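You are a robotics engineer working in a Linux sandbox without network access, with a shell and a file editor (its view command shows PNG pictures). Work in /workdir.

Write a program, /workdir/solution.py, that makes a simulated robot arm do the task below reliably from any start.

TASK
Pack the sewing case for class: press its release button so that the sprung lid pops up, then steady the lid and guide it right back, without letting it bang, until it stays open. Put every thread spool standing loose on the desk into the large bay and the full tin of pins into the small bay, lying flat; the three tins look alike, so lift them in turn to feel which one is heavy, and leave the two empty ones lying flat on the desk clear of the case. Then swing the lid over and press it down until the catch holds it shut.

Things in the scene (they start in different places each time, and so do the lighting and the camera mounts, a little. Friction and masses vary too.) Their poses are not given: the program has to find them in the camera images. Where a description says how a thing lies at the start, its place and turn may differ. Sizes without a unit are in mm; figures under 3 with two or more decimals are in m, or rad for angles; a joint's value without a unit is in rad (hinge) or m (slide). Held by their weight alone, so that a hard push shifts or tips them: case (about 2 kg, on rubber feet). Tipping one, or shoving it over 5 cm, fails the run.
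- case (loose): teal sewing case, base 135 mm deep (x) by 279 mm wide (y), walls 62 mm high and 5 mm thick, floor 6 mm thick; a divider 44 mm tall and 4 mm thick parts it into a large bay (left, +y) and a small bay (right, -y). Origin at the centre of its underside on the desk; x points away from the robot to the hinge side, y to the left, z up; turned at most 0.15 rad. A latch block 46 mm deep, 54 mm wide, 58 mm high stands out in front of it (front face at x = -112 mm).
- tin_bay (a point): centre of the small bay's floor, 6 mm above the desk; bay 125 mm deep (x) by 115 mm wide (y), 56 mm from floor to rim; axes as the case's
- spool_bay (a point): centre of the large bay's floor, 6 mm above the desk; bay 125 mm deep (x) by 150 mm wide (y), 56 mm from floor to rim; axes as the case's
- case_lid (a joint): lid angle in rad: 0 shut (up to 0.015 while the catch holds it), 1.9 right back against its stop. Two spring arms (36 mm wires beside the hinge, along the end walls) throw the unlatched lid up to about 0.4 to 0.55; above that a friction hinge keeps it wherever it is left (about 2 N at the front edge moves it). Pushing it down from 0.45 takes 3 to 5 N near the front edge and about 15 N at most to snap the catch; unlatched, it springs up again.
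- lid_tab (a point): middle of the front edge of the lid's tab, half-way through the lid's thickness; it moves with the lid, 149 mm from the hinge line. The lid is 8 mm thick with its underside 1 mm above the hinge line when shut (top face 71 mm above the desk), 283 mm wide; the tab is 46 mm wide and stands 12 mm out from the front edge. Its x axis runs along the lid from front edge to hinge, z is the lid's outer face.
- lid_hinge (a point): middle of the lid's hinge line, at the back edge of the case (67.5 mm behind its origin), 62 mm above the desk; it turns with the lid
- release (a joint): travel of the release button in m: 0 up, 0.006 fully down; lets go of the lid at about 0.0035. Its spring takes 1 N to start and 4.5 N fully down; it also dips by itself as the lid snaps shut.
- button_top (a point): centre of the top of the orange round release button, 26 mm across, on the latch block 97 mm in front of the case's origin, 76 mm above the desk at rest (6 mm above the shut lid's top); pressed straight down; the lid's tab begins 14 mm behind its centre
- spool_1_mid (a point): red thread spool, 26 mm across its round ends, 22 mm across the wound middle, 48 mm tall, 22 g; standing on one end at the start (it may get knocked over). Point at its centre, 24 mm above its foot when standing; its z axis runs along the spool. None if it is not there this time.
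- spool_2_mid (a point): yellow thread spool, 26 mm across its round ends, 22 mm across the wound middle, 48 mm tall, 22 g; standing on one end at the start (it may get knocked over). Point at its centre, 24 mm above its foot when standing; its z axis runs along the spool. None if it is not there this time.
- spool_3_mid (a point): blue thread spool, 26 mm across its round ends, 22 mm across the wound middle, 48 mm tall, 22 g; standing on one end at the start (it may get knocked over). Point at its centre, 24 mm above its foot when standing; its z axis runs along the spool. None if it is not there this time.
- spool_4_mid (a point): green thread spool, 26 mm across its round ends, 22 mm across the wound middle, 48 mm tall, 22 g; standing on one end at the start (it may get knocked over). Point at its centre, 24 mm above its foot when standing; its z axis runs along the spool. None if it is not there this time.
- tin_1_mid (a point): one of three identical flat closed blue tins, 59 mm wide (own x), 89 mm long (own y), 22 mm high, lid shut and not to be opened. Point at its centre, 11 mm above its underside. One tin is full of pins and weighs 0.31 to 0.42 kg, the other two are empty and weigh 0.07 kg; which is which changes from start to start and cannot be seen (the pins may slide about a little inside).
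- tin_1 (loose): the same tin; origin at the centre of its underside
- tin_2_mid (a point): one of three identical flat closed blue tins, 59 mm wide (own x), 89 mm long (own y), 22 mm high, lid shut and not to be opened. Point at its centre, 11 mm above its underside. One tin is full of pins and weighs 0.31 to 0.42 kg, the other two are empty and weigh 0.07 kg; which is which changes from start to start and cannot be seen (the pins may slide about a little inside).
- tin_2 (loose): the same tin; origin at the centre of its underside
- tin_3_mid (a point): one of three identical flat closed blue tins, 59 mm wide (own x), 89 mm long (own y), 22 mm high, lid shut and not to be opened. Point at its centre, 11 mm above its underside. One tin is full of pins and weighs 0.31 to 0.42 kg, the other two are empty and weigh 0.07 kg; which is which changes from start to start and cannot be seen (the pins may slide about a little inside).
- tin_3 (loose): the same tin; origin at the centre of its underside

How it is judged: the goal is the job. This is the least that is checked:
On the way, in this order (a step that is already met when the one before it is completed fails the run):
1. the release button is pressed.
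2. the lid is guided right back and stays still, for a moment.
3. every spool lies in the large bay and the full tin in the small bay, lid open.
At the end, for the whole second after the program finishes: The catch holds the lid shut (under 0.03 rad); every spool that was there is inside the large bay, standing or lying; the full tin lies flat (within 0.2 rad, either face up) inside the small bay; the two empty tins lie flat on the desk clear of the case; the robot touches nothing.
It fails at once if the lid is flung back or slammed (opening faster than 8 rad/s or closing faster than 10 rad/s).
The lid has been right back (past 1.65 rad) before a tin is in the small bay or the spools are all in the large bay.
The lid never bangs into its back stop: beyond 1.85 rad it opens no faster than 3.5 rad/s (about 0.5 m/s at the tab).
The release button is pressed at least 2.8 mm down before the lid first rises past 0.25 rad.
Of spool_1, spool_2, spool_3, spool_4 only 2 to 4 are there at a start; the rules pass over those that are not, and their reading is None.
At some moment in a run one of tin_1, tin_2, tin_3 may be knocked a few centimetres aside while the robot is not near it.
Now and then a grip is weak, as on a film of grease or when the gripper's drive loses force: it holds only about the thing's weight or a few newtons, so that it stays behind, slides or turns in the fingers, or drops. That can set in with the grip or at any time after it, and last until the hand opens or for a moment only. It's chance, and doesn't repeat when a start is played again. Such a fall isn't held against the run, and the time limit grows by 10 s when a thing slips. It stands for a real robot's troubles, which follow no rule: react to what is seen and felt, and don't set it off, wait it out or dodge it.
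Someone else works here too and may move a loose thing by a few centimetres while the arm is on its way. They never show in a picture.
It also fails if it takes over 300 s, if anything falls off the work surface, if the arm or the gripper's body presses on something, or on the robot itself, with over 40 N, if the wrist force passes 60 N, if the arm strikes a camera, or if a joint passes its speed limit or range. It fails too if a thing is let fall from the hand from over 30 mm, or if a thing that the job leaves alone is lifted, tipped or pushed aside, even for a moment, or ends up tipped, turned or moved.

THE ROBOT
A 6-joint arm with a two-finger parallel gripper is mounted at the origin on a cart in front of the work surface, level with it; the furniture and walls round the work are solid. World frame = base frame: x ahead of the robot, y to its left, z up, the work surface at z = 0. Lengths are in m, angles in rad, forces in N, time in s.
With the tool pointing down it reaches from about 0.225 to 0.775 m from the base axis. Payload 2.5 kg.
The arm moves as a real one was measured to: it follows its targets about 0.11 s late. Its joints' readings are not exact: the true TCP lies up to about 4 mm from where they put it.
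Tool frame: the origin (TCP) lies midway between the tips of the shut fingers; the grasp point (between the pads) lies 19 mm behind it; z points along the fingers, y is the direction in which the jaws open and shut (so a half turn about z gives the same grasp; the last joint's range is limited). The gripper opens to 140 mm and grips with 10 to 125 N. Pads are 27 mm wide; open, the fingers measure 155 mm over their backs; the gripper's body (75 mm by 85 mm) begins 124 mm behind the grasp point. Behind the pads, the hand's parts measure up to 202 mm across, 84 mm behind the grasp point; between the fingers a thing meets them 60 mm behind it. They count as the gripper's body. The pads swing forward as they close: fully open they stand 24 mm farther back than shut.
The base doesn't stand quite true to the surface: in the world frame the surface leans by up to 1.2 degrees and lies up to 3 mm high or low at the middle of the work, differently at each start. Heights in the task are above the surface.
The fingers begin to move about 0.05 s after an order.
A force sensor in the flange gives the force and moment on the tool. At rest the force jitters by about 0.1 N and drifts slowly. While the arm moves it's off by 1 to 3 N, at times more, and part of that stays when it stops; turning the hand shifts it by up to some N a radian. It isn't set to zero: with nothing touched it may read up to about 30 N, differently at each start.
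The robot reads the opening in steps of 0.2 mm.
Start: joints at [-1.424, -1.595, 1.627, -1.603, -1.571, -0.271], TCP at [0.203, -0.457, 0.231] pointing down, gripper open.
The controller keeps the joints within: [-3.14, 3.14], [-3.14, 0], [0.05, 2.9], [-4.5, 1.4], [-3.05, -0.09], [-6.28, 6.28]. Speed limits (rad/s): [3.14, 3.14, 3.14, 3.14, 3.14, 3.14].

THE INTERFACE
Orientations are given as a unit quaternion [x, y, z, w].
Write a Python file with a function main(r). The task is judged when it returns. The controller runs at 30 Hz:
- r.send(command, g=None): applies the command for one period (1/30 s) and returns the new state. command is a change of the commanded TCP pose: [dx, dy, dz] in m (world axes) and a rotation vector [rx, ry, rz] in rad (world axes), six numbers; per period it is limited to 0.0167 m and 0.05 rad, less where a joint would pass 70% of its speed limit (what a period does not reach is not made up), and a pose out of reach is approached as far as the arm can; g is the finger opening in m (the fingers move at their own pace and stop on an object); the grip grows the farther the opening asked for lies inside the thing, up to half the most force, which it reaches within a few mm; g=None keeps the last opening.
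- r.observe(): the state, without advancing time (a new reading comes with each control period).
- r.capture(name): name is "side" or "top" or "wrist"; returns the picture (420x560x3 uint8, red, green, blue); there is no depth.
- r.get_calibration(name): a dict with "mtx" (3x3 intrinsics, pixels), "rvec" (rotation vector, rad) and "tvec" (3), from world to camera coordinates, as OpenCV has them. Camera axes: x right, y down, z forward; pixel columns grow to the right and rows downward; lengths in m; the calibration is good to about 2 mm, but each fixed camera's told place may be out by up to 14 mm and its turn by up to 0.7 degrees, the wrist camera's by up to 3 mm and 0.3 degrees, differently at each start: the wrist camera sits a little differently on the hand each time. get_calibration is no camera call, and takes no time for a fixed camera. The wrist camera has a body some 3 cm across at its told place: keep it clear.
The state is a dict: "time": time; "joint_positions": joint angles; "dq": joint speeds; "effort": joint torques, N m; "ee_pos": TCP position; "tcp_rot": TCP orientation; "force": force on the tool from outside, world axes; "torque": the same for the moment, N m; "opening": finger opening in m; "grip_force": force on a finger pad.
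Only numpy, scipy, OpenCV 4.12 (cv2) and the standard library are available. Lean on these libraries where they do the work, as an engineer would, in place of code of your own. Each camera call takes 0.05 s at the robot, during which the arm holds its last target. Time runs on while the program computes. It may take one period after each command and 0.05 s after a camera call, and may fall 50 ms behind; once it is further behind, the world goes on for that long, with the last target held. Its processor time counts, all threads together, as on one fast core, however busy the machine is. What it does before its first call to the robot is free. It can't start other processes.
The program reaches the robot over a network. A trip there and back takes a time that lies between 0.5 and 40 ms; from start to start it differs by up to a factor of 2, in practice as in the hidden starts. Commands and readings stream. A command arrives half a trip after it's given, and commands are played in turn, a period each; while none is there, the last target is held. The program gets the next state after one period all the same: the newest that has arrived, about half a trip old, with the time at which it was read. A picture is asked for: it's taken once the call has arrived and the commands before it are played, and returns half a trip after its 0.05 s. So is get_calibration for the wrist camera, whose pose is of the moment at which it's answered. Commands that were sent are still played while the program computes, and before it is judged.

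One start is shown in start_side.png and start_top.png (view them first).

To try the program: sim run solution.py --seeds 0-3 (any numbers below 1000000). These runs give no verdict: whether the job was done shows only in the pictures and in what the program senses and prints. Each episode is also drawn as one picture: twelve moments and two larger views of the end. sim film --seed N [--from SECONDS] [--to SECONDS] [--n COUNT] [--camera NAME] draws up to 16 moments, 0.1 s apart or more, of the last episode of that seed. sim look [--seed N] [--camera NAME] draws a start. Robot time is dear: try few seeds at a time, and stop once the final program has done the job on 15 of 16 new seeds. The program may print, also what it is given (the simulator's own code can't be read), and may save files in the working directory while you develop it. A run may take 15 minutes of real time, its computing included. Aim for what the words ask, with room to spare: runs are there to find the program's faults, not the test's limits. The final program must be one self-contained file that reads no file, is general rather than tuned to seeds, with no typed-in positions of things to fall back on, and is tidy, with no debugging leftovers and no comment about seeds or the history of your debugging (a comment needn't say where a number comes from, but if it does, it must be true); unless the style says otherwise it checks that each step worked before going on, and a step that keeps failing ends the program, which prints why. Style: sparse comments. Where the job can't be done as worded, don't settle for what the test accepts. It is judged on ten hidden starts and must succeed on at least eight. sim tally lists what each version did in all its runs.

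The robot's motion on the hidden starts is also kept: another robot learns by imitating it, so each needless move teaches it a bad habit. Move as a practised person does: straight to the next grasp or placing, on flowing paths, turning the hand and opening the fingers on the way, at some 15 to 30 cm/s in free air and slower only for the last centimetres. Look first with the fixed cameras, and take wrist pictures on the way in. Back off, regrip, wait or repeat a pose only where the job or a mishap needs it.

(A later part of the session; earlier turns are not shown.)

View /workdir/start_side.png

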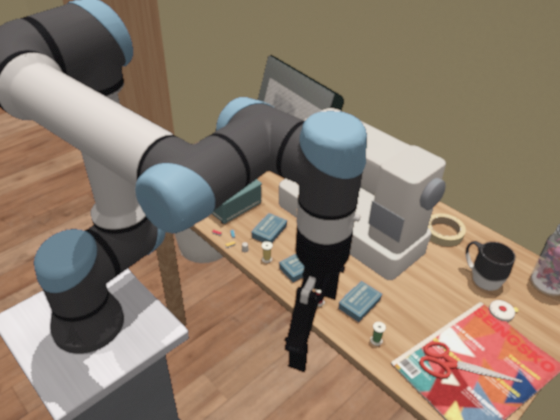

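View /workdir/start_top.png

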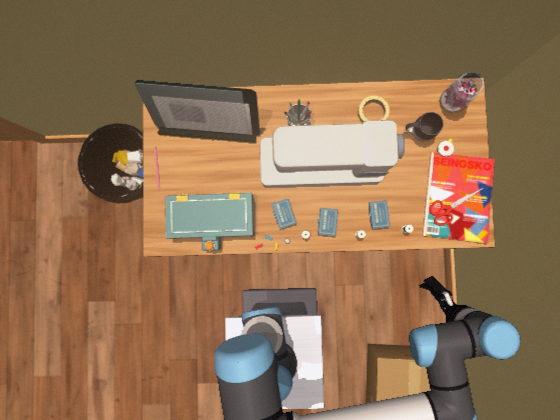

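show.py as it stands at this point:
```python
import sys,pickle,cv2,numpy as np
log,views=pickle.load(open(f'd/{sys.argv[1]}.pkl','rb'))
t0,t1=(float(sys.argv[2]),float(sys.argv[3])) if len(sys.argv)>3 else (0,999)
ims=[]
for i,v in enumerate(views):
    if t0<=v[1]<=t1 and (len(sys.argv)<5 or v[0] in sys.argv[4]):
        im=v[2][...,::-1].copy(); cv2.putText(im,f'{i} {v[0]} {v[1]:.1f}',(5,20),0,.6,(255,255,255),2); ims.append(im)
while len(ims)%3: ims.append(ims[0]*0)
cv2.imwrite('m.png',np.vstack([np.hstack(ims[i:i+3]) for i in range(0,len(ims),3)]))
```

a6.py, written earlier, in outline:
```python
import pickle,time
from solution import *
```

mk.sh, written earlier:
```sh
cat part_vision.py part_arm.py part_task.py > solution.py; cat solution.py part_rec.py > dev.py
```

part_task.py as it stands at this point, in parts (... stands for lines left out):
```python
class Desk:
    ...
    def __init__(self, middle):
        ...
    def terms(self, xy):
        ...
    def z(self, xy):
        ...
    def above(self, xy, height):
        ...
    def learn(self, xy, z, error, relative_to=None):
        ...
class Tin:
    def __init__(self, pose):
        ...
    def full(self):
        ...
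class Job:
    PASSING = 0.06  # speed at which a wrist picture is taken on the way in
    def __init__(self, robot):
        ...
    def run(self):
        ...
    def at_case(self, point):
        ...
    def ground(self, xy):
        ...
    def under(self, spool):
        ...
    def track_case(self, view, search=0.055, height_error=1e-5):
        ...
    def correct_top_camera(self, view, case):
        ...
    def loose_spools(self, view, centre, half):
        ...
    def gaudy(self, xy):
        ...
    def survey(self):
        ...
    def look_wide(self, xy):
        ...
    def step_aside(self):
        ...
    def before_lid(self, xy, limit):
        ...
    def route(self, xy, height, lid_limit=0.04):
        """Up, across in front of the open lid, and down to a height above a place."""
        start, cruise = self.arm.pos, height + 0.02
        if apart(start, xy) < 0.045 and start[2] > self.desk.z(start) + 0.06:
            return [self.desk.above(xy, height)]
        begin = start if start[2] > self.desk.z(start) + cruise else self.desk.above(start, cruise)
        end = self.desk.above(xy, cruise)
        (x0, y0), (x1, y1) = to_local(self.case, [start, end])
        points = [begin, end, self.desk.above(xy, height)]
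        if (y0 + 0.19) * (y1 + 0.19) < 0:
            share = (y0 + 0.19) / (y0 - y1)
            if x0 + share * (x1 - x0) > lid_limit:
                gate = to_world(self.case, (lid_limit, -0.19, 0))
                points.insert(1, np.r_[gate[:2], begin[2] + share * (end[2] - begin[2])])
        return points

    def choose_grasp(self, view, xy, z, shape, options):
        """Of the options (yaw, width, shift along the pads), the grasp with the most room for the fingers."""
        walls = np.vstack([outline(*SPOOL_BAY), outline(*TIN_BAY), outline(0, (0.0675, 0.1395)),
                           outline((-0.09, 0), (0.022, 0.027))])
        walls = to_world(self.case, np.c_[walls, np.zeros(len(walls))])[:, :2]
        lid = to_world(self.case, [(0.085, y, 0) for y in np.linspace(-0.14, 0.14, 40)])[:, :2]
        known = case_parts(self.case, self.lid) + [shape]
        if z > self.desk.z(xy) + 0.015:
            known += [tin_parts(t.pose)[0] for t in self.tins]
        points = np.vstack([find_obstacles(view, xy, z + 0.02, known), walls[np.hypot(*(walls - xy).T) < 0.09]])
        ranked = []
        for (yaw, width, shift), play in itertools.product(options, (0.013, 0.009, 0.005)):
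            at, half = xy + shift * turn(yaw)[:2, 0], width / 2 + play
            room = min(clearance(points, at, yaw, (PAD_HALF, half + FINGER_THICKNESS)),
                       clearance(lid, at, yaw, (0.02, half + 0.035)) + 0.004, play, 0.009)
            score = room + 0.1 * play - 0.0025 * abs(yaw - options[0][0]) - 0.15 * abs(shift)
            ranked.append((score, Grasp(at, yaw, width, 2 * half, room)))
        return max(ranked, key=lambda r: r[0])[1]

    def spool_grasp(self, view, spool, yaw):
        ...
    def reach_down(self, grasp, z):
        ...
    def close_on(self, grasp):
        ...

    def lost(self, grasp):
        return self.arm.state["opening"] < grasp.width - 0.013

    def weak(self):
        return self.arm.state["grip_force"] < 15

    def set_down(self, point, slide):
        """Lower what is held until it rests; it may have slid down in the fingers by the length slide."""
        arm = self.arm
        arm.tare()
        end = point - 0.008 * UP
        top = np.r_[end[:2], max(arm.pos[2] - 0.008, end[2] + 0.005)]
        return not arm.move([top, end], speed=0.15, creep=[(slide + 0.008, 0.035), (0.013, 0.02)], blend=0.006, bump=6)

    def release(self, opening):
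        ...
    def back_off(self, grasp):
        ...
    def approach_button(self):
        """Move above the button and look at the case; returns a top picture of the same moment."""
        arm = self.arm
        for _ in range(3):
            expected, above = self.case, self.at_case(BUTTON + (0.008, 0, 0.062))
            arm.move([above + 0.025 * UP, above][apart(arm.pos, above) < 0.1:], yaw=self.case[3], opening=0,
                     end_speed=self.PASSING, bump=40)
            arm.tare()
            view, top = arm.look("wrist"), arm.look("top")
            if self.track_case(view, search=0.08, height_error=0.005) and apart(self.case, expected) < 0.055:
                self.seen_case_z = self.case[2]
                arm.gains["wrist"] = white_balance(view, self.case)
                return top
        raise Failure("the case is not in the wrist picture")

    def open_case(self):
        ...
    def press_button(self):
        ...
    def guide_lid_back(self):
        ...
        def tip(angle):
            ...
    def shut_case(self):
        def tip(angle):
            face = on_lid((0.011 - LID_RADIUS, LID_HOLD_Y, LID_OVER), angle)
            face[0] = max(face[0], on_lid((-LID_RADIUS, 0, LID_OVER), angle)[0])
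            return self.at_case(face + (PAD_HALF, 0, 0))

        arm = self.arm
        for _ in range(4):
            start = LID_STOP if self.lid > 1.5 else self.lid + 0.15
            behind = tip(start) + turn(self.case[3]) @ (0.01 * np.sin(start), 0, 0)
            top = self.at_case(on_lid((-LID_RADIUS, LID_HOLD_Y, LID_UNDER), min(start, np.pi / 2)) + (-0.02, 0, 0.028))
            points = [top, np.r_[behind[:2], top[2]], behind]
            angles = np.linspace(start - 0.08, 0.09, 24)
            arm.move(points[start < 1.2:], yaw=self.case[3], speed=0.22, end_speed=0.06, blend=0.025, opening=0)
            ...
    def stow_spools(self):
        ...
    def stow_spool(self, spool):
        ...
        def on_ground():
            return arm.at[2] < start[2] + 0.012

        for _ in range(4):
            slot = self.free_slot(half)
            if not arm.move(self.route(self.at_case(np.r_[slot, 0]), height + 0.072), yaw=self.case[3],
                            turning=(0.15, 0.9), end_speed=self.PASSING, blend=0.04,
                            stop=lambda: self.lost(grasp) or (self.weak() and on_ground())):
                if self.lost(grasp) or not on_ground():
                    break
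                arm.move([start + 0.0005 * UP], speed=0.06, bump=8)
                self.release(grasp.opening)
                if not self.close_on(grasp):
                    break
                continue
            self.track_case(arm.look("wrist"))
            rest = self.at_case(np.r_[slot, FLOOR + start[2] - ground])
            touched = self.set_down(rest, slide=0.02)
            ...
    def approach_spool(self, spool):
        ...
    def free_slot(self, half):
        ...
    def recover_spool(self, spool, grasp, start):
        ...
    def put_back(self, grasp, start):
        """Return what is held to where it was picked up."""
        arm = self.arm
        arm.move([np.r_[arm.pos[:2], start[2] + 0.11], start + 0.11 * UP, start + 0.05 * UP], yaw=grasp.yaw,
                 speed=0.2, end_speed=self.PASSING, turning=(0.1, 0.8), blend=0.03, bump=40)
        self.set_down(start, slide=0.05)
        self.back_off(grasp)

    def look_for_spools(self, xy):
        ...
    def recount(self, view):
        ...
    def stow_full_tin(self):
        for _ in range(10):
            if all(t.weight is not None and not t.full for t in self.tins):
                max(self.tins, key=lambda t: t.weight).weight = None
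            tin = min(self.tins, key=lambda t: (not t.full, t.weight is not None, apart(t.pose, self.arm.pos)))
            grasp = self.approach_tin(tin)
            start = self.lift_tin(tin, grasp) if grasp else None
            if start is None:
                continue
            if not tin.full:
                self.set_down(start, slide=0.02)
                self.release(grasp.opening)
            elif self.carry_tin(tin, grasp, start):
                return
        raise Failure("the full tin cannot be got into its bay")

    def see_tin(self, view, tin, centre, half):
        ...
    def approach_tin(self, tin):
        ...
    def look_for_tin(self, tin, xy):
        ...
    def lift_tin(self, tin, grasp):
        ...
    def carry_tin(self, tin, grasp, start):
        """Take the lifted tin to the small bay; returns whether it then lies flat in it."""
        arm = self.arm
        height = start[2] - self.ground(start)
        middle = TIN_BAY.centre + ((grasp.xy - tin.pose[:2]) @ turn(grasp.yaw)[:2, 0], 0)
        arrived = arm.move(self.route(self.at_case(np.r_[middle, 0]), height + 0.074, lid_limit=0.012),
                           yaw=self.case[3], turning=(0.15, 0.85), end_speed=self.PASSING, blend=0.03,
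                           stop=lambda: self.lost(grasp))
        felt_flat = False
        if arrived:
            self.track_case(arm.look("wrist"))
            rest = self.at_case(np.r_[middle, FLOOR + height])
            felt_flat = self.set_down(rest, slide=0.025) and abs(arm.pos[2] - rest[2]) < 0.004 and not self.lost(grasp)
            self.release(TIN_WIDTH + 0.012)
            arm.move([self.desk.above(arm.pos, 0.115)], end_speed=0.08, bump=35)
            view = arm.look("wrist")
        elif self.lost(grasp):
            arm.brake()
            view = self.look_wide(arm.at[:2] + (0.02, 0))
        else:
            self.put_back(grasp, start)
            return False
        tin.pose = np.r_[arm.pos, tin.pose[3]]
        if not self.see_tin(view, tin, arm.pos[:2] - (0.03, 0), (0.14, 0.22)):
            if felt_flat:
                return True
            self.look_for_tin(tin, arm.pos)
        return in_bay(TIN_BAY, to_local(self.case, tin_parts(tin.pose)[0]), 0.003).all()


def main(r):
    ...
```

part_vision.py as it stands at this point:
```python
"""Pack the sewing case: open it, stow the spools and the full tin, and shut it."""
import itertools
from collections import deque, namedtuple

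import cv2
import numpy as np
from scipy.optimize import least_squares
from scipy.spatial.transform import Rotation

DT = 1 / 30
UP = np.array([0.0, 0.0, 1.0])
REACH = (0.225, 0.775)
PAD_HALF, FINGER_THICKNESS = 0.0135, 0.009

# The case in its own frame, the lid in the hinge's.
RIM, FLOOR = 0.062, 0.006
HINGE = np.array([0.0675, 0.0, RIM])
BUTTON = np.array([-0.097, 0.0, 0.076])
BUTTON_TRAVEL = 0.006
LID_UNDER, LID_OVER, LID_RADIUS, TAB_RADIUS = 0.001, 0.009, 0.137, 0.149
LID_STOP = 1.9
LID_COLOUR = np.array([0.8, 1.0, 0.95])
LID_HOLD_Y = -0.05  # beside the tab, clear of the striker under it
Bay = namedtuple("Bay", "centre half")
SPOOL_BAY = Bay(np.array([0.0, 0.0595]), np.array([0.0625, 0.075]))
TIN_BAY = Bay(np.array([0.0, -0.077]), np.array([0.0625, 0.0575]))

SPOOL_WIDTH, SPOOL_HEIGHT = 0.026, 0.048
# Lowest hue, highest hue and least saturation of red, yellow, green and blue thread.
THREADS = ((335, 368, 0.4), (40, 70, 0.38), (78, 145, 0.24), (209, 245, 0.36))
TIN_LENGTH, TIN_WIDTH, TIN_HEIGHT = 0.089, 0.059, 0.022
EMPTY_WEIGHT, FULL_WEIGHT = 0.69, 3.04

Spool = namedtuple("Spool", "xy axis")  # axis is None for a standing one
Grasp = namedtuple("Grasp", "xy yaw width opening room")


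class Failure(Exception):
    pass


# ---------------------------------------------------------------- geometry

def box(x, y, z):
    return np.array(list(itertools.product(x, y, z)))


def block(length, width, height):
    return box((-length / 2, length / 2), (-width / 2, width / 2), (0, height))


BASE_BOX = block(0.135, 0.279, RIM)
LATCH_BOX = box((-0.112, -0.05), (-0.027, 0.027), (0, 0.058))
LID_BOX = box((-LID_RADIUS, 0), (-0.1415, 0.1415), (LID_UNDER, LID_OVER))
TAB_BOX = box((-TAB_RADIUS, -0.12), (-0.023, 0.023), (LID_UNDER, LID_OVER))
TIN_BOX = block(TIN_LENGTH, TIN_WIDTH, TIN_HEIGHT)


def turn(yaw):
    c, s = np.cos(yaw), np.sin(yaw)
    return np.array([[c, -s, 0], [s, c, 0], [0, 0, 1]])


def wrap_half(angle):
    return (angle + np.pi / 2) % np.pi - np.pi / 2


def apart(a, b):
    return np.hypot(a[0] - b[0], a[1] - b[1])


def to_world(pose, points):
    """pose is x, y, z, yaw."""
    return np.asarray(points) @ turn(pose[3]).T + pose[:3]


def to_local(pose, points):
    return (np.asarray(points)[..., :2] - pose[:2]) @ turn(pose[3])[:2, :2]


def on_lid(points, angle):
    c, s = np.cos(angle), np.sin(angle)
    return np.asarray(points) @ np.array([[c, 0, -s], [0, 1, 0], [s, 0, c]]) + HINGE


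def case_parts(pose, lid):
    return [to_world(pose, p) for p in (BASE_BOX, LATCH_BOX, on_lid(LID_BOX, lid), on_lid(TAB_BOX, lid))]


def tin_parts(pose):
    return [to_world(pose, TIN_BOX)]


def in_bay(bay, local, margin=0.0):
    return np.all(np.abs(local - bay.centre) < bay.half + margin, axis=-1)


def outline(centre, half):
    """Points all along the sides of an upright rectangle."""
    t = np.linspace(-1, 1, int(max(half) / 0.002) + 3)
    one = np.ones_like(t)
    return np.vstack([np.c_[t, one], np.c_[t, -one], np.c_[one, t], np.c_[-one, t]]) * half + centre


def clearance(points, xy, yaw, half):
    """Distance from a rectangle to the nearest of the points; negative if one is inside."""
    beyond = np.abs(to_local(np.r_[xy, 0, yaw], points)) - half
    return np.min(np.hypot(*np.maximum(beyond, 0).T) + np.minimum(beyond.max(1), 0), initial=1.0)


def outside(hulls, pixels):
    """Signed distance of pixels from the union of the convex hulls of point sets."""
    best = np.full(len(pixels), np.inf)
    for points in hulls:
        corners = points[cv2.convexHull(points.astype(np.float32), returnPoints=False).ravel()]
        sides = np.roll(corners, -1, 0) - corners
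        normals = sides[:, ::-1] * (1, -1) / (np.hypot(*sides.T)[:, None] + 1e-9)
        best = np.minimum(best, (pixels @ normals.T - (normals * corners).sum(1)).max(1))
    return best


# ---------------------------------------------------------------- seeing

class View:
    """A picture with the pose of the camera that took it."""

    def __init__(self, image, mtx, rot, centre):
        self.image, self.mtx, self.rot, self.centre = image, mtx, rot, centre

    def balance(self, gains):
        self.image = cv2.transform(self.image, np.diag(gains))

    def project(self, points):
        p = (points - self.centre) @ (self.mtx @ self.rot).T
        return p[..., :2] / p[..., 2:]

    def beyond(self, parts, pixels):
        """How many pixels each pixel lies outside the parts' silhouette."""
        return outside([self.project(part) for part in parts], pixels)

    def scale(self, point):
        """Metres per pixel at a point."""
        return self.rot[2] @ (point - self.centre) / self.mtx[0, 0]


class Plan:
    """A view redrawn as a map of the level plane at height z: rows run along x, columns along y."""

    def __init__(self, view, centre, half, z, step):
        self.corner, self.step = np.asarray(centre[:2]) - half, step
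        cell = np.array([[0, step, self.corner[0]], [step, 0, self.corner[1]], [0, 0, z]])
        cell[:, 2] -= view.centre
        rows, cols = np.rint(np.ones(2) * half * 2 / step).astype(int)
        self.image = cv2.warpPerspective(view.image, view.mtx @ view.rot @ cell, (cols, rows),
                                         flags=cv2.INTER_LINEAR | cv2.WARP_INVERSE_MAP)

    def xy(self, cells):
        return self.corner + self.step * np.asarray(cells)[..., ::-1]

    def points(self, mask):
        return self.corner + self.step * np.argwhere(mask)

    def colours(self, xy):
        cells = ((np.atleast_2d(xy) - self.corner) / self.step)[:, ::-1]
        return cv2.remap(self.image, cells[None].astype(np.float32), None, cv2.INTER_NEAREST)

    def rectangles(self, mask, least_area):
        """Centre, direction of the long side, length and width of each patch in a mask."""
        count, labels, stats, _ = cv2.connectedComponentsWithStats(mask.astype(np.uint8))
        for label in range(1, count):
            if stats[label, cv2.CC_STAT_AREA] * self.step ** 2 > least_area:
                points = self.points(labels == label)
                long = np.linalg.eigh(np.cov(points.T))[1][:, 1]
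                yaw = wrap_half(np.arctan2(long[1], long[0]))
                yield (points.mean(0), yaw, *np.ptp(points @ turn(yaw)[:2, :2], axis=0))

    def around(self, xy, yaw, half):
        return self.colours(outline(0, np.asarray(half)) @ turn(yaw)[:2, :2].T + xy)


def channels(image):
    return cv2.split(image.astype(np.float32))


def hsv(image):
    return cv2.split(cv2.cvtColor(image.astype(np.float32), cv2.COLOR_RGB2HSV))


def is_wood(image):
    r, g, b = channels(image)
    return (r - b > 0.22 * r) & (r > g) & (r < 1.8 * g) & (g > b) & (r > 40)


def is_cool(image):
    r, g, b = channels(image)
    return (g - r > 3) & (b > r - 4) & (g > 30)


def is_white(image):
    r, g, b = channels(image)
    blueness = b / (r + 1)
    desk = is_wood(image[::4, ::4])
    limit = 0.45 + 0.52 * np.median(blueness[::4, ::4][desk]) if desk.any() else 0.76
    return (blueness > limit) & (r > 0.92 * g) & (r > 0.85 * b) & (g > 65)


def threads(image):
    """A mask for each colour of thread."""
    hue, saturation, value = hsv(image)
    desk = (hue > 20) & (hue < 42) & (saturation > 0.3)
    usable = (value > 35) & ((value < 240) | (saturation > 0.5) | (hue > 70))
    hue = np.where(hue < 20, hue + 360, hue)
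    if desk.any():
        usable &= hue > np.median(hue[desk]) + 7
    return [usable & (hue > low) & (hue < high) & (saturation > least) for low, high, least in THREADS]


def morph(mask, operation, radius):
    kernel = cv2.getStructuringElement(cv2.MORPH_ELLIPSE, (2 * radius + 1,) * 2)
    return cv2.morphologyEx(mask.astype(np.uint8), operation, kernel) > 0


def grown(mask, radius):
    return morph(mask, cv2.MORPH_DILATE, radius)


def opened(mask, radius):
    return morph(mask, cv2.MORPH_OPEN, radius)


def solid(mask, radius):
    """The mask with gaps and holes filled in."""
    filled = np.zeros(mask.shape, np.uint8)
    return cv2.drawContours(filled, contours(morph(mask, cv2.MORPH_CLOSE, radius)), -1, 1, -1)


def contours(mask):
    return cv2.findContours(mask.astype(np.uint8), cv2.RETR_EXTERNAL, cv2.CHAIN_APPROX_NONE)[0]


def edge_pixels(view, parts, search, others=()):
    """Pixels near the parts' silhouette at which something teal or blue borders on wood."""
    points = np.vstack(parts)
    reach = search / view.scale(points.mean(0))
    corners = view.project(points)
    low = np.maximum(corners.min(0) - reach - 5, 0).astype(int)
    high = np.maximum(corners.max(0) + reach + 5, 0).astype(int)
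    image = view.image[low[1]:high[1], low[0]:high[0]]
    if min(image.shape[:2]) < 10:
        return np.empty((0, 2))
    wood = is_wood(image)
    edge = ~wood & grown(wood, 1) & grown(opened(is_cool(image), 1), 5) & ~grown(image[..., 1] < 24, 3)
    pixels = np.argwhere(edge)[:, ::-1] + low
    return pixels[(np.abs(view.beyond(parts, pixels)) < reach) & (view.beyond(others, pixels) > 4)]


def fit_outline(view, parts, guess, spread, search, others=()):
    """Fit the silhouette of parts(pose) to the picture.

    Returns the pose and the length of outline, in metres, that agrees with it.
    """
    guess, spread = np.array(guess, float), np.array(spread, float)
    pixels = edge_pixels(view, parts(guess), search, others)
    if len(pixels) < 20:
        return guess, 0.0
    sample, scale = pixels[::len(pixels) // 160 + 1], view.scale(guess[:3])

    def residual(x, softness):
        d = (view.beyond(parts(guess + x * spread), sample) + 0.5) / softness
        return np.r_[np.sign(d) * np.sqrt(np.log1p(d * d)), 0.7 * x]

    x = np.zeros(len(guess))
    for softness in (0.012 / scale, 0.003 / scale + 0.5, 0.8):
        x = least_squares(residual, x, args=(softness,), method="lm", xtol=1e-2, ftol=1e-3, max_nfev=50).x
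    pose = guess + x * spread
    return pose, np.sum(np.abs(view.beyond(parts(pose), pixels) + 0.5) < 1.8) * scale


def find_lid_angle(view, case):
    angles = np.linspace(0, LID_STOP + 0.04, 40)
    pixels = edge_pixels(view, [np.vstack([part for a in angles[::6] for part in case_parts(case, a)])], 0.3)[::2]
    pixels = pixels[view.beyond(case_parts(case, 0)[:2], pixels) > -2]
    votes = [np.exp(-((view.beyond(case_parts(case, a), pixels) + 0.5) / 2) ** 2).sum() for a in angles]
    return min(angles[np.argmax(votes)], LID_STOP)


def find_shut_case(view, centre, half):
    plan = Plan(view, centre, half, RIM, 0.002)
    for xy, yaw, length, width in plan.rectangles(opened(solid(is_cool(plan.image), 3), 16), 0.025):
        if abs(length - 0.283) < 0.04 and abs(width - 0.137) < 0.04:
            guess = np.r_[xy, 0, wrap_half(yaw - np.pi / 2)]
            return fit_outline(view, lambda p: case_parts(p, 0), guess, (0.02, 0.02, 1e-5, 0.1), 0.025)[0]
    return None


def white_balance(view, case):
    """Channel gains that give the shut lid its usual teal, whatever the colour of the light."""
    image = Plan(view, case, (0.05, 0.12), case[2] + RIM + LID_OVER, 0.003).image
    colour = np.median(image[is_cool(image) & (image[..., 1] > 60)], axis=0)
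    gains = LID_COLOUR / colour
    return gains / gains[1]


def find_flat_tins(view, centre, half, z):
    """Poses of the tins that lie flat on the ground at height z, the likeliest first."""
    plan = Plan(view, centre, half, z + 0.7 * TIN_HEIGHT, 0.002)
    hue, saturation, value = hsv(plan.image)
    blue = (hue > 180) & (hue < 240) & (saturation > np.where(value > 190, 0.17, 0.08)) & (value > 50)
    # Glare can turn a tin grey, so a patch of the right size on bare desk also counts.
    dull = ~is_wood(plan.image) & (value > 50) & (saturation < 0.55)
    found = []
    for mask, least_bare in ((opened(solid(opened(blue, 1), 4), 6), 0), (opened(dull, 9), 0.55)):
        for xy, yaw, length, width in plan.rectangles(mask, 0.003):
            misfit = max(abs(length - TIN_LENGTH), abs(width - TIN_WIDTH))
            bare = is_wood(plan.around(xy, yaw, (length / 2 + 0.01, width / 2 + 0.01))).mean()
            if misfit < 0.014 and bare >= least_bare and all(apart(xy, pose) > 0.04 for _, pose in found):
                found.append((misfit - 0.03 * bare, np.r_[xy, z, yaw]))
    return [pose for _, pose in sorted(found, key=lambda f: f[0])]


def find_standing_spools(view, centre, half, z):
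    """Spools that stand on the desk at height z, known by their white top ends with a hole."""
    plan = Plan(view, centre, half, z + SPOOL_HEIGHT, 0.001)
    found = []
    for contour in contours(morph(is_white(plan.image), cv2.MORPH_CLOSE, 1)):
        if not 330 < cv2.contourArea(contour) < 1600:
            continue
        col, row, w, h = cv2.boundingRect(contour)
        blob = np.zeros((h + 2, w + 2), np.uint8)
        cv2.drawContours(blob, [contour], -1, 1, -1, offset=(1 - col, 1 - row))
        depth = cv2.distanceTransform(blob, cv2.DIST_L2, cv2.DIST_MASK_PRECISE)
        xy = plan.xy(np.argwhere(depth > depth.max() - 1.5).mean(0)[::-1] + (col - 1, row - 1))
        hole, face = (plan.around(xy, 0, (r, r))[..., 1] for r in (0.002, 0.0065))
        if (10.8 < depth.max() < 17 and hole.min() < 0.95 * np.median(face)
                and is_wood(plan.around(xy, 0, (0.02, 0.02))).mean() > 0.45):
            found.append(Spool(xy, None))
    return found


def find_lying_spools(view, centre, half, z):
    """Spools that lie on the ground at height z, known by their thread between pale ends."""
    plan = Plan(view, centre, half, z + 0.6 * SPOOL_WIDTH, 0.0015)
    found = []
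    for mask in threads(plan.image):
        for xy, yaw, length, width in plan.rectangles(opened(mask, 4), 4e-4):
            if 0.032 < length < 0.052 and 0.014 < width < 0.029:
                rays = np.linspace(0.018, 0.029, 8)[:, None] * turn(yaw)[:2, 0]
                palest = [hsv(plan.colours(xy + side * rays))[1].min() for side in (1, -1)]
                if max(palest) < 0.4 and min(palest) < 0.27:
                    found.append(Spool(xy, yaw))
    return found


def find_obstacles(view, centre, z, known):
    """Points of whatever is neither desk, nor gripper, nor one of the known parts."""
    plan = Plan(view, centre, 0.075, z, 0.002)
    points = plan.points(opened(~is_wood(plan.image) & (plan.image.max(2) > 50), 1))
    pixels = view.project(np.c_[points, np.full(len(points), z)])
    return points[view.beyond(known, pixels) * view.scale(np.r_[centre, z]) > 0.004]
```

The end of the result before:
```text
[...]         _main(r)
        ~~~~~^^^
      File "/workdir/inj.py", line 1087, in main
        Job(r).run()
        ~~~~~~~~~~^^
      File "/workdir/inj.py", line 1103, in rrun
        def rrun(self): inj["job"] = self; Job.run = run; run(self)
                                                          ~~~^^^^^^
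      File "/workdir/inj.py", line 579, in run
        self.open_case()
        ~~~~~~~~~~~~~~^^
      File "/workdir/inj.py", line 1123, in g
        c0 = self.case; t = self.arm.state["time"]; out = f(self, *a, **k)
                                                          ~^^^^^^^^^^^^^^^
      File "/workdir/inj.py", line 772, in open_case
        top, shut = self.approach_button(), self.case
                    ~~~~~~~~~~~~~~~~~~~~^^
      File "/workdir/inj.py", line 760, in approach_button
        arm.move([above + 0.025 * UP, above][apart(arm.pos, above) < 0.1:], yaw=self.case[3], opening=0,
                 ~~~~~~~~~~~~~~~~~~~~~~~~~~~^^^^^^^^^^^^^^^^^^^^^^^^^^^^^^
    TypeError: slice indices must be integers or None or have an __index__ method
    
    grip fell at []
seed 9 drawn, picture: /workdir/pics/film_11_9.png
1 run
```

```bash
cd /workdir; python3 - <<'E'
def rep(a,b,n=1):
    global s
    assert s.count(a)>=1,a
    s=s.replace(a,b)
s=open('part_task.py').read()
rep('''            expected, above = self.case, self.at_case(BUTTON + (0.008, 0, 0.062))
            arm.move([above + 0.025 * UP, above][apart(arm.pos, above) < 0.1:], yaw=self.case[3], opening=0,
                     end_speed=self.PASSING, bump=40)
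''','''            expected = self.case
            arm.move(self.route(self.at_case(BUTTON + (0.008, 0, 0)), BUTTON[2] + 0.062), yaw=self.case[3],
                     opening=0, end_speed=self.PASSING, bump=40)
''')
rep("apart(start, xy) < 0.045 and","apart(start, xy) < 0.08 and")
rep("start[2] > self.desk.z(start) + 0.06:","start[2] > self.desk.z(start) + height - 0.01:")
rep('''            points = [top, np.r_[behind[:2], top[2]], behind]
''','''            points = ([top] if start > 1.2 else []) + [np.r_[behind[:2], top[2]], behind]
''')
rep("points[start < 1.2:]","points")
open('part_task.py','w').write(s)
E
sh mk.sh; sed 's/^DROPS = \[\]/DROPS = [("sy",-0.12,6),("sy",0.02,6),("sy",-0.33,6),("sz",0.04,14),("sy",-0.26,6),("ty",-0.24,6)]/' dev.py > inj.py; sim run inj.py --seeds 9
```

```text
seed 9: ran (71.95 s, 0.14 s of it while the program computed)
  peaks (forces smoothed over 0.04 s; joint_speed as a share of its limit): {'wrist_N': 21.23, 'joint_speed': 0.58}; upsets: ['spool_1 was moved 22 mm at 8.8 s', 'tin_3 knocked at 43.2 s']
  printed:
    key 629142
      3.4 case moved 17.6
    top shift [-0.0168 -0.0049  0.    ] 0.6367648934656103
      lid 1.8902564102564103 [ 0.5063  0.2623 -0.0026  0.0826] [ 0.0001 -0.0001  0.0003]
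      11.8 INJECT ('sy', -0.12, 6)
      12.3-13.2 look_wide -> 
      13.2-13.2 recount -> None
      12.2-13.2 recover_spool -> None
      7.1-13.2 stow_spool -> False
      15.6 Grasp(xy=array([ 0.4179, -0.2811]), yaw=np.float64(0.5999999999999999), width=0.026, opening=0.052, room=0.009)
      19.5 INJECT ('sy', 0.02, 6)
      21.3 set_down early -4.6 True
      21.4-22.5 look_wide -> 
      22.5-22.5 recount -> None
      21.3-22.5 recover_spool -> None
      13.2-22.5 stow_spool -> False
      28.4 INJECT ('sy', -0.33, 6)
      28.9-29.7 look_wide -> 
      28.7-29.7 recover_spool -> None
      22.5-29.7 stow_spool -> False
      31.3-32.9 look_wide -> 
      32.9-32.9 recount -> None
      29.7-32.9 stow_spool -> False
      34.7 Grasp(xy=array([ 0.4716, -0.0353]), yaw=np.float64(1.4802672065279934), width=0.026, opening=0.052, room=0.009)
      35.9 INJECT ('sz', 0.04, 14)
      37.8 INJECT ('sy', -0.26, 6)
      38.2-39.6 look_wide -> 
      38.1-39.6 recover_spool -> None
      32.9-39.6 stow_spool -> False
      40.9 Grasp(xy=array([0.4727, 0.0439]), yaw=np.float64(1.2381460242068072), width=0.026, opening=0.052, room=0.009)
      45.4 set_down early -1.3 True
      45.6 survey 2 [Spool(xy=array([ 0.4462, -0.4354]), axis=None)]
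      55.5 set_down early -4.0 True
      55.6 survey 1 []
      55.7-57.7 step_aside -> None
      59.3-61.0 look_wide -> 
      61.0-61.0 recount -> None
      57.7-61.0 stow_spool -> False
      61.0-62.5 step_aside -> None
      64.1-65.8 look_wide -> 
      65.8-65.8 recount -> None
      62.5-65.8 stow_spool -> False
      65.8-67.2 step_aside -> None
      68.9-70.6 look_wide -> 
      70.6-70.6 recount -> None
      67.2-70.6 stow_spool -> False
    Stopped: a spool cannot be got into its bay
    grip fell at []
seed 9 drawn, picture: /workdir/pics/film_12_9.png
1 run
```

```bash
cd /workdir; python3 show.py 629142 11 62
```

View /workdir/m.png

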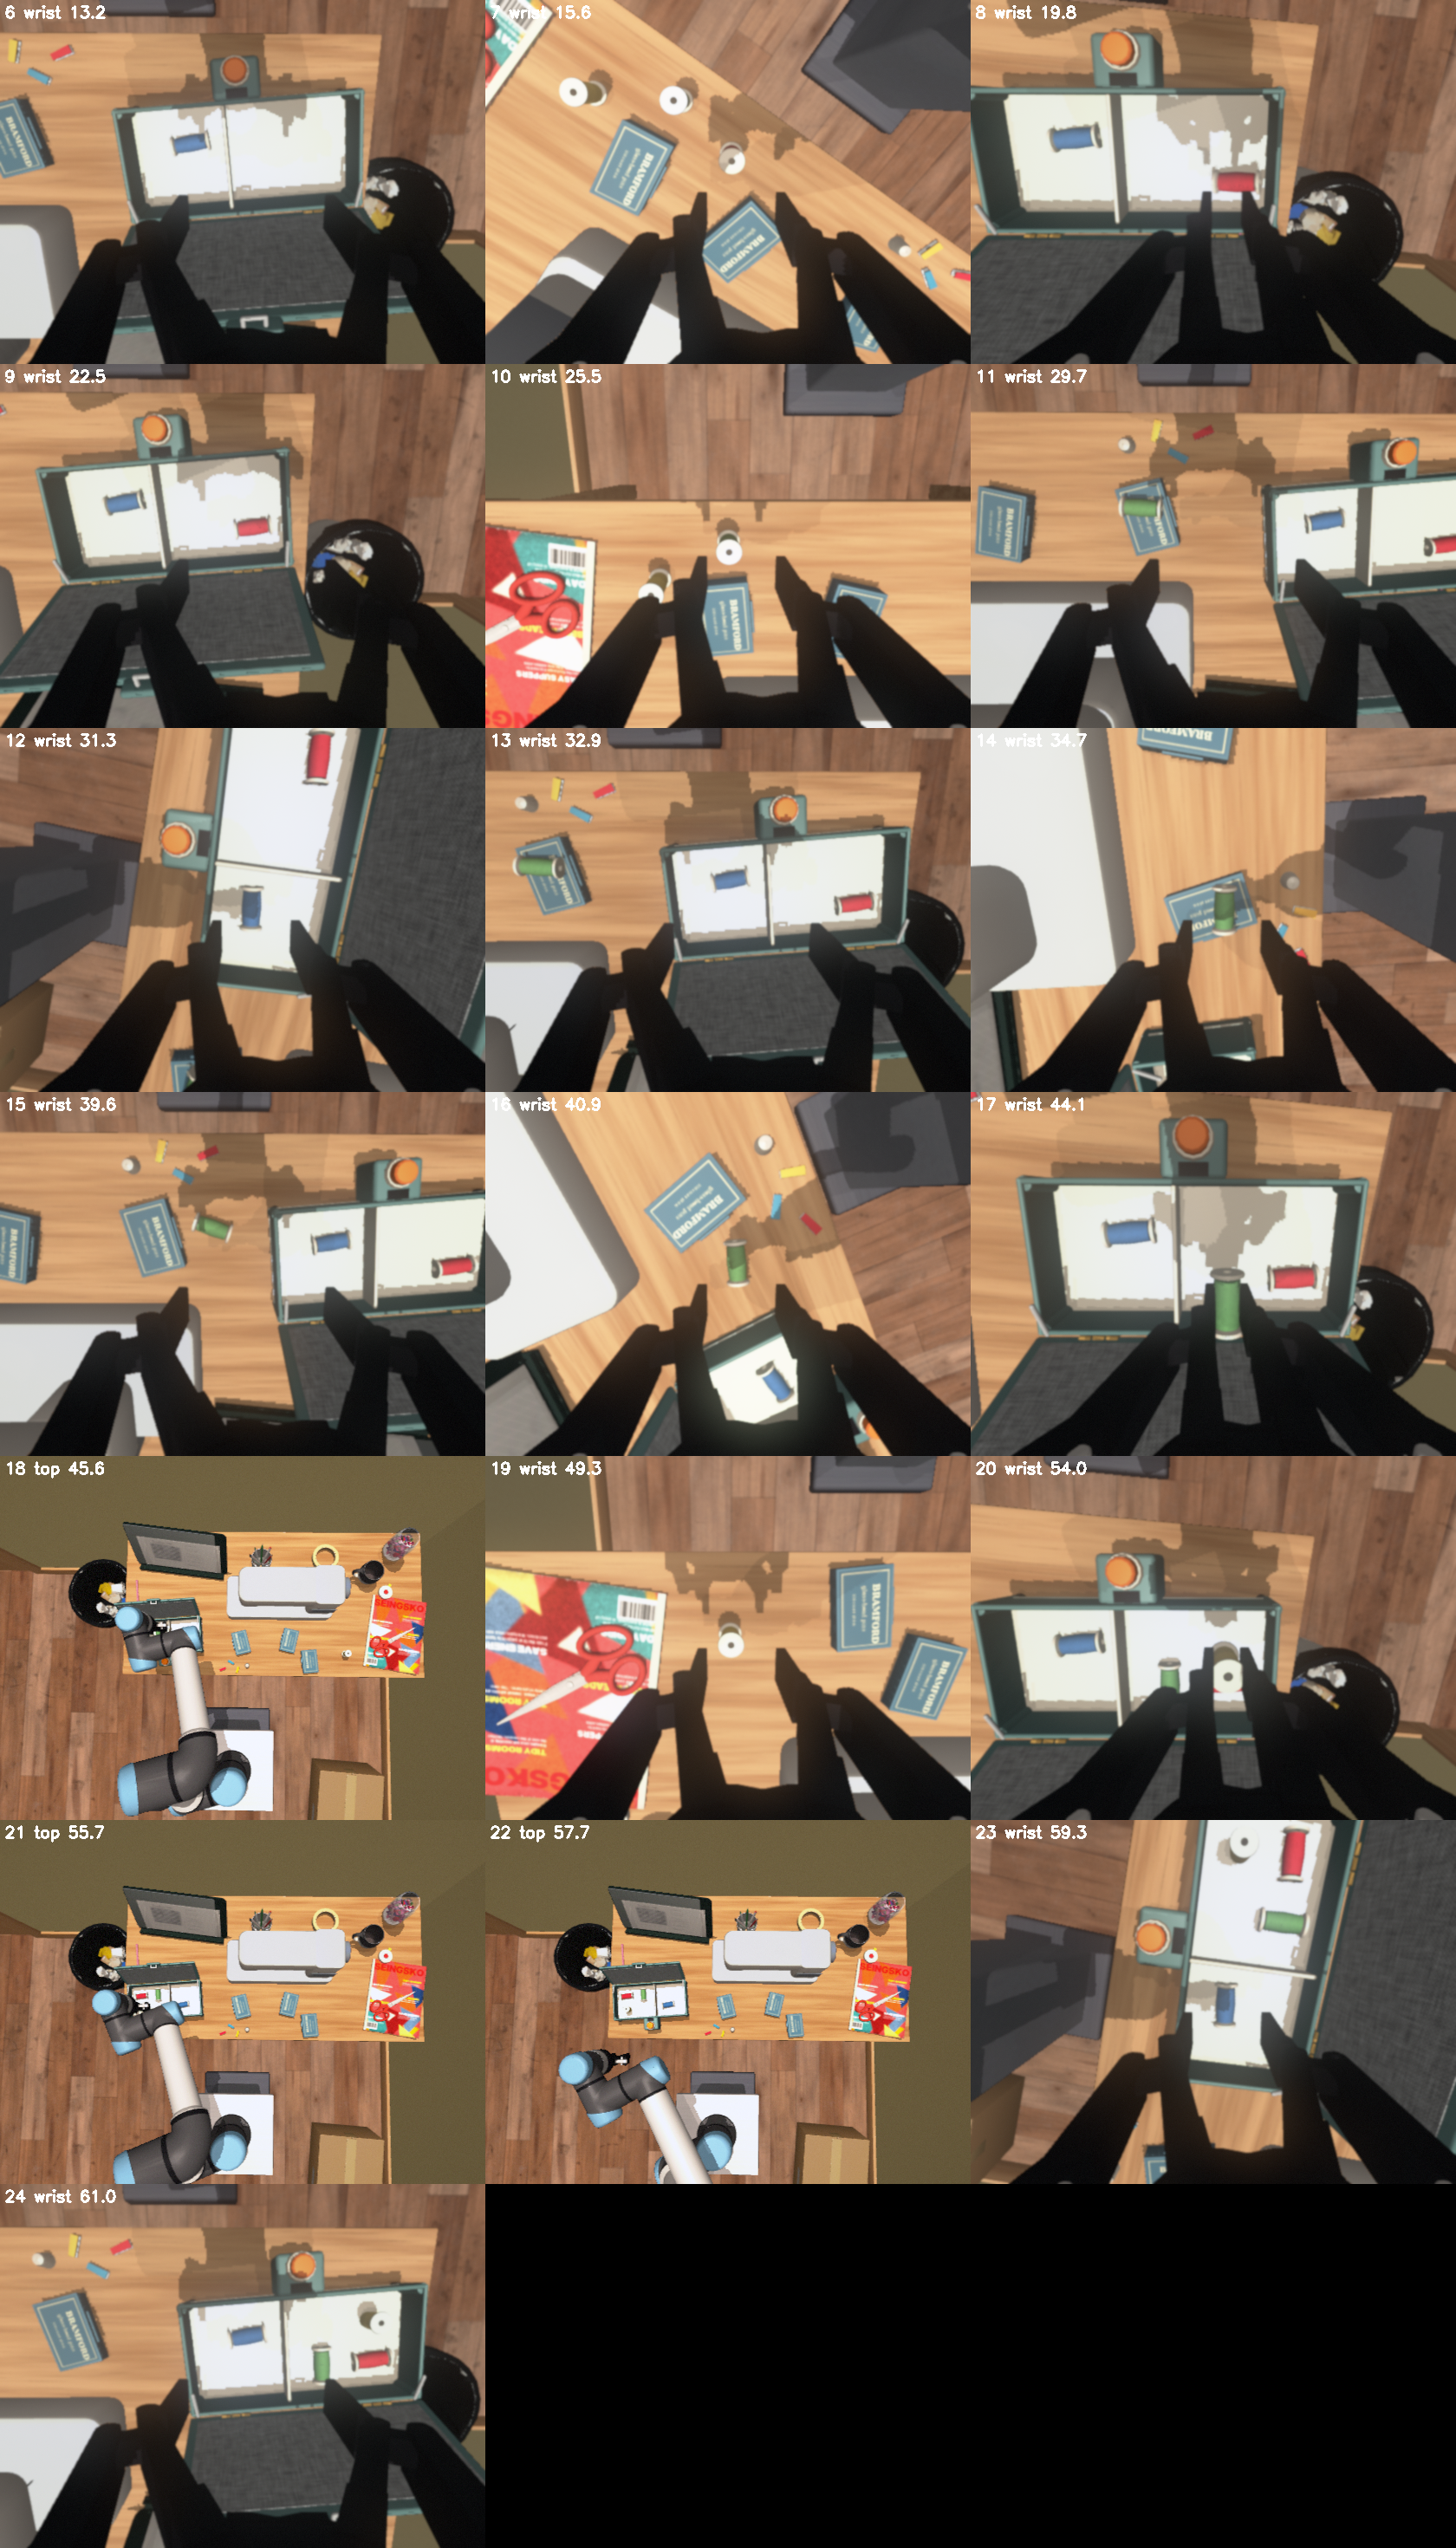

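```bash
cd /workdir; cat > a9.py <<'E'
from a6 import *
_,V=load('629142')
for k in (6,9,11,12,13,22,23,24):
    p=Plan(V[k],(.49,.19),.06,.0156,.0015); h,s,v=hsv(p.image); m=(h>200)&(h<250)&(s>.2)
    print(k,np.percentile(h[m],[10,50,90]).round(),np.percentile(s[m],[10,50,90]).round(2),np.median(v[m]),[np.round(r[2:],3) for r in p.rectangles(opened(threads(p.image)[3],4),1e-4)],[np.round(r[2:],3) for r in p.rectangles(opened(m,4),1e-4)])
for k,c in ((6,(.48,-.04)),(7,(.48,-.37)),(10,(.48,-.37)),(16,(.48,-.04)),(18,(.48,-.04))):
    p=Plan(V[k],c,.04,.02,.0015); h,s,v=hsv(p.image); m=(h>180)&(h<250)&(s>.2); print('tin',np.percentile(h[m],[10,50,90,99]).round(),np.percentile(s[m],[10,50,90]).round(2))
E
python3 a9.py
```

```text
6 [213. 214. 215.] [0.28 0.39 0.41] 173.0 [array([0.031, 0.014])] [array([0.038, 0.019])]
9 [211. 212. 213.] [0.28 0.38 0.41] 170.0 [array([0.034, 0.014])] [array([0.038, 0.019])]
11 [212. 213. 213.] [0.28 0.4  0.43] 170.0 [array([0.036, 0.014])] [array([0.038, 0.019])]
12 [212. 213. 214.] [0.25 0.29 0.4 ] 125.0 [] [array([0.037, 0.019])]
13 [214. 214. 215.] [0.27 0.38 0.4 ] 170.0 [array([0.031, 0.013])] [array([0.038, 0.019])]
22 [211. 212. 214.] [0.3  0.59 0.62] 184.0 [array([0.035, 0.018])] [array([0.037, 0.02 ])]
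23 [212. 213. 214.] [0.24 0.32 0.41] 147.0 [array([0.012, 0.013])] [array([0.038, 0.019])]
24 [214. 214. 215.] [0.27 0.38 0.4 ] 169.0 [array([0.029, 0.013])] [array([0.038, 0.019])]
tin [192. 195. 196. 197.] [0.21 0.25 0.27]
tin [194. 195. 197. 198.] [0.21 0.24 0.26]
tin [193. 195. 197. 198.] [0.22 0.26 0.28]
tin [194. 196. 197. 198.] [0.21 0.24 0.26]
tin [188. 193. 197. 199.] [0.21 0.27 0.36]
```

```bash
cd /workdir; python3 - <<'E'
def rep(a,b,n=1):
    global s
    assert s.count(a)>=1,a
    s=s.replace(a,b)
s=open('part_vision.py').read()
rep("((335, 368, 0.4), (40, 70, 0.38), (78, 145, 0.24), (209, 245, 0.36))","((335, 368, 0.3), (40, 70, 0.3), (78, 145, 0.18), (206, 245, 0.2))")
rep("if 0.032 < length < 0.052 and 0.014 < width < 0.029:","if 0.029 < length < 0.052 and 0.013 < width < 0.029 and length > 1.4 * width:")
open('part_vision.py','w').write(s)
s=open('part_task.py').read()
rep("0.0025 * abs(yaw","0.005 * abs(yaw")
rep('''    def set_down(self, point, slide):
        """Lower what is held until it rests; it may have slid down in the fingers by the length slide."""''','''    def set_down(self, grasp, point, slide):
        """Lower what is held, which may have slid by the length slide; returns whether it was felt to land."""''')
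rep('''        return not arm.move([top, end], speed=0.15, creep=[(slide + 0.008, 0.035), (0.013, 0.02)], blend=0.006, bump=6)
''','''        ended = arm.move([top, end], speed=0.15, creep=[(slide + 0.008, 0.035), (0.013, 0.02)], blend=0.006,
                         bump=6, stop=lambda: self.lost(grasp))
        return not ended and not self.lost(grasp)
''')
rep("self.set_down(rest","self.set_down(grasp, rest"); rep("self.set_down(start","self.set_down(grasp, start")
rep(" < 0.004 and not self.lost(grasp)"," < 0.004")
open('part_task.py','w').write(s)
s=open('part_rec.py').read()
rep("a[0][2]","a[1][2]")
open('part_rec.py','w').write(s)
E
sh mk.sh; sed 's/^DROPS = \[\]/DROPS = [("sy",-0.14,6),("sy",-0.45,6),("ty",-0.26,6),("ty",-0.16,6)]/' dev.py > inj.py; sim run inj.py --seeds 0,3
```

```text
seed 0: ran (50.85 s, 0.12 s of it while the program computed)
  peaks (forces smoothed over 0.04 s; joint_speed as a share of its limit): {'wrist_N': 23.02, 'joint_speed': 0.58}
  printed:
    key 09eb8e
      3.4 case moved 8.7
    top shift [-0.0074 -0.0028  0.    ] 0.6354822740642151
      lid 1.8902564102564103 [ 0.5567  0.2112  0.006  -0.1446] [ 0.0037 -0.0008  0.0114]
      11.7 INJECT ('sy', -0.14, 6)
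      12.2-13.0 look_wide -> 
      13.0-13.0 recount -> None
      12.1-13.0 recover_spool -> None
      7.1-13.0 stow_spool -> False
      18.6 INJECT ('sy', -0.45, 6)
      19.1-19.9 look_wide -> 
      19.0-19.9 recover_spool -> None
      13.0-19.9 stow_spool -> False
      21.4 Grasp(xy=array([ 0.4634, -0.1787]), yaw=np.float64(1.3005181895973403), width=0.026, opening=0.052, room=0.009)
      26.4 set_down early 1.5 True
      28.6-30.1 look_wide -> 
      30.1-30.1 recount -> None
      26.7-30.1 stow_spool -> False
      31.4-32.9 look_wide -> 
      32.9-32.9 recount -> None
      30.1-32.9 stow_spool -> False
      34.0-35.5 look_wide -> 
      35.5-35.5 recount -> None
      32.9-35.5 stow_spool -> False
      35.5-37.1 step_aside -> None
      38.7-40.1 look_wide -> 
      40.1-40.1 recount -> None
      37.1-40.1 stow_spool -> False
      40.1-41.8 step_aside -> None
      43.3-44.8 look_wide -> 
      44.8-44.8 recount -> None
      41.8-44.8 stow_spool -> False
      44.8-46.4 step_aside -> None
      48.0-49.5 look_wide -> 
      49.5-49.5 recount -> None
      46.4-49.5 stow_spool -> False
    Stopped: a spool cannot be got into its bay
    grip fell at []
seed 3: ran (14.72 s, 0.05 s of it while the program computed)
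  peaks (forces smoothed over 0.04 s; joint_speed as a share of its limit): {'wrist_N': 1.32, 'joint_speed': 0.59}; upsets: ['case was moved 25 mm at 2.3 s']
  printed:
    key 0e5587
      3.2 case moved 22.4
      3.2-4.7 press_button -> False
      5.8-7.2 press_button -> False
      8.4-9.8 press_button -> False
      10.9-12.3 press_button -> False
    Stopped: the lid does not stay open (at 0.00 rad)
    grip fell at []
seed 0 drawn, picture: /workdir/pics/film_14_0.png
seed 3 drawn, picture: /workdir/pics/film_14_3.png
2 run
```

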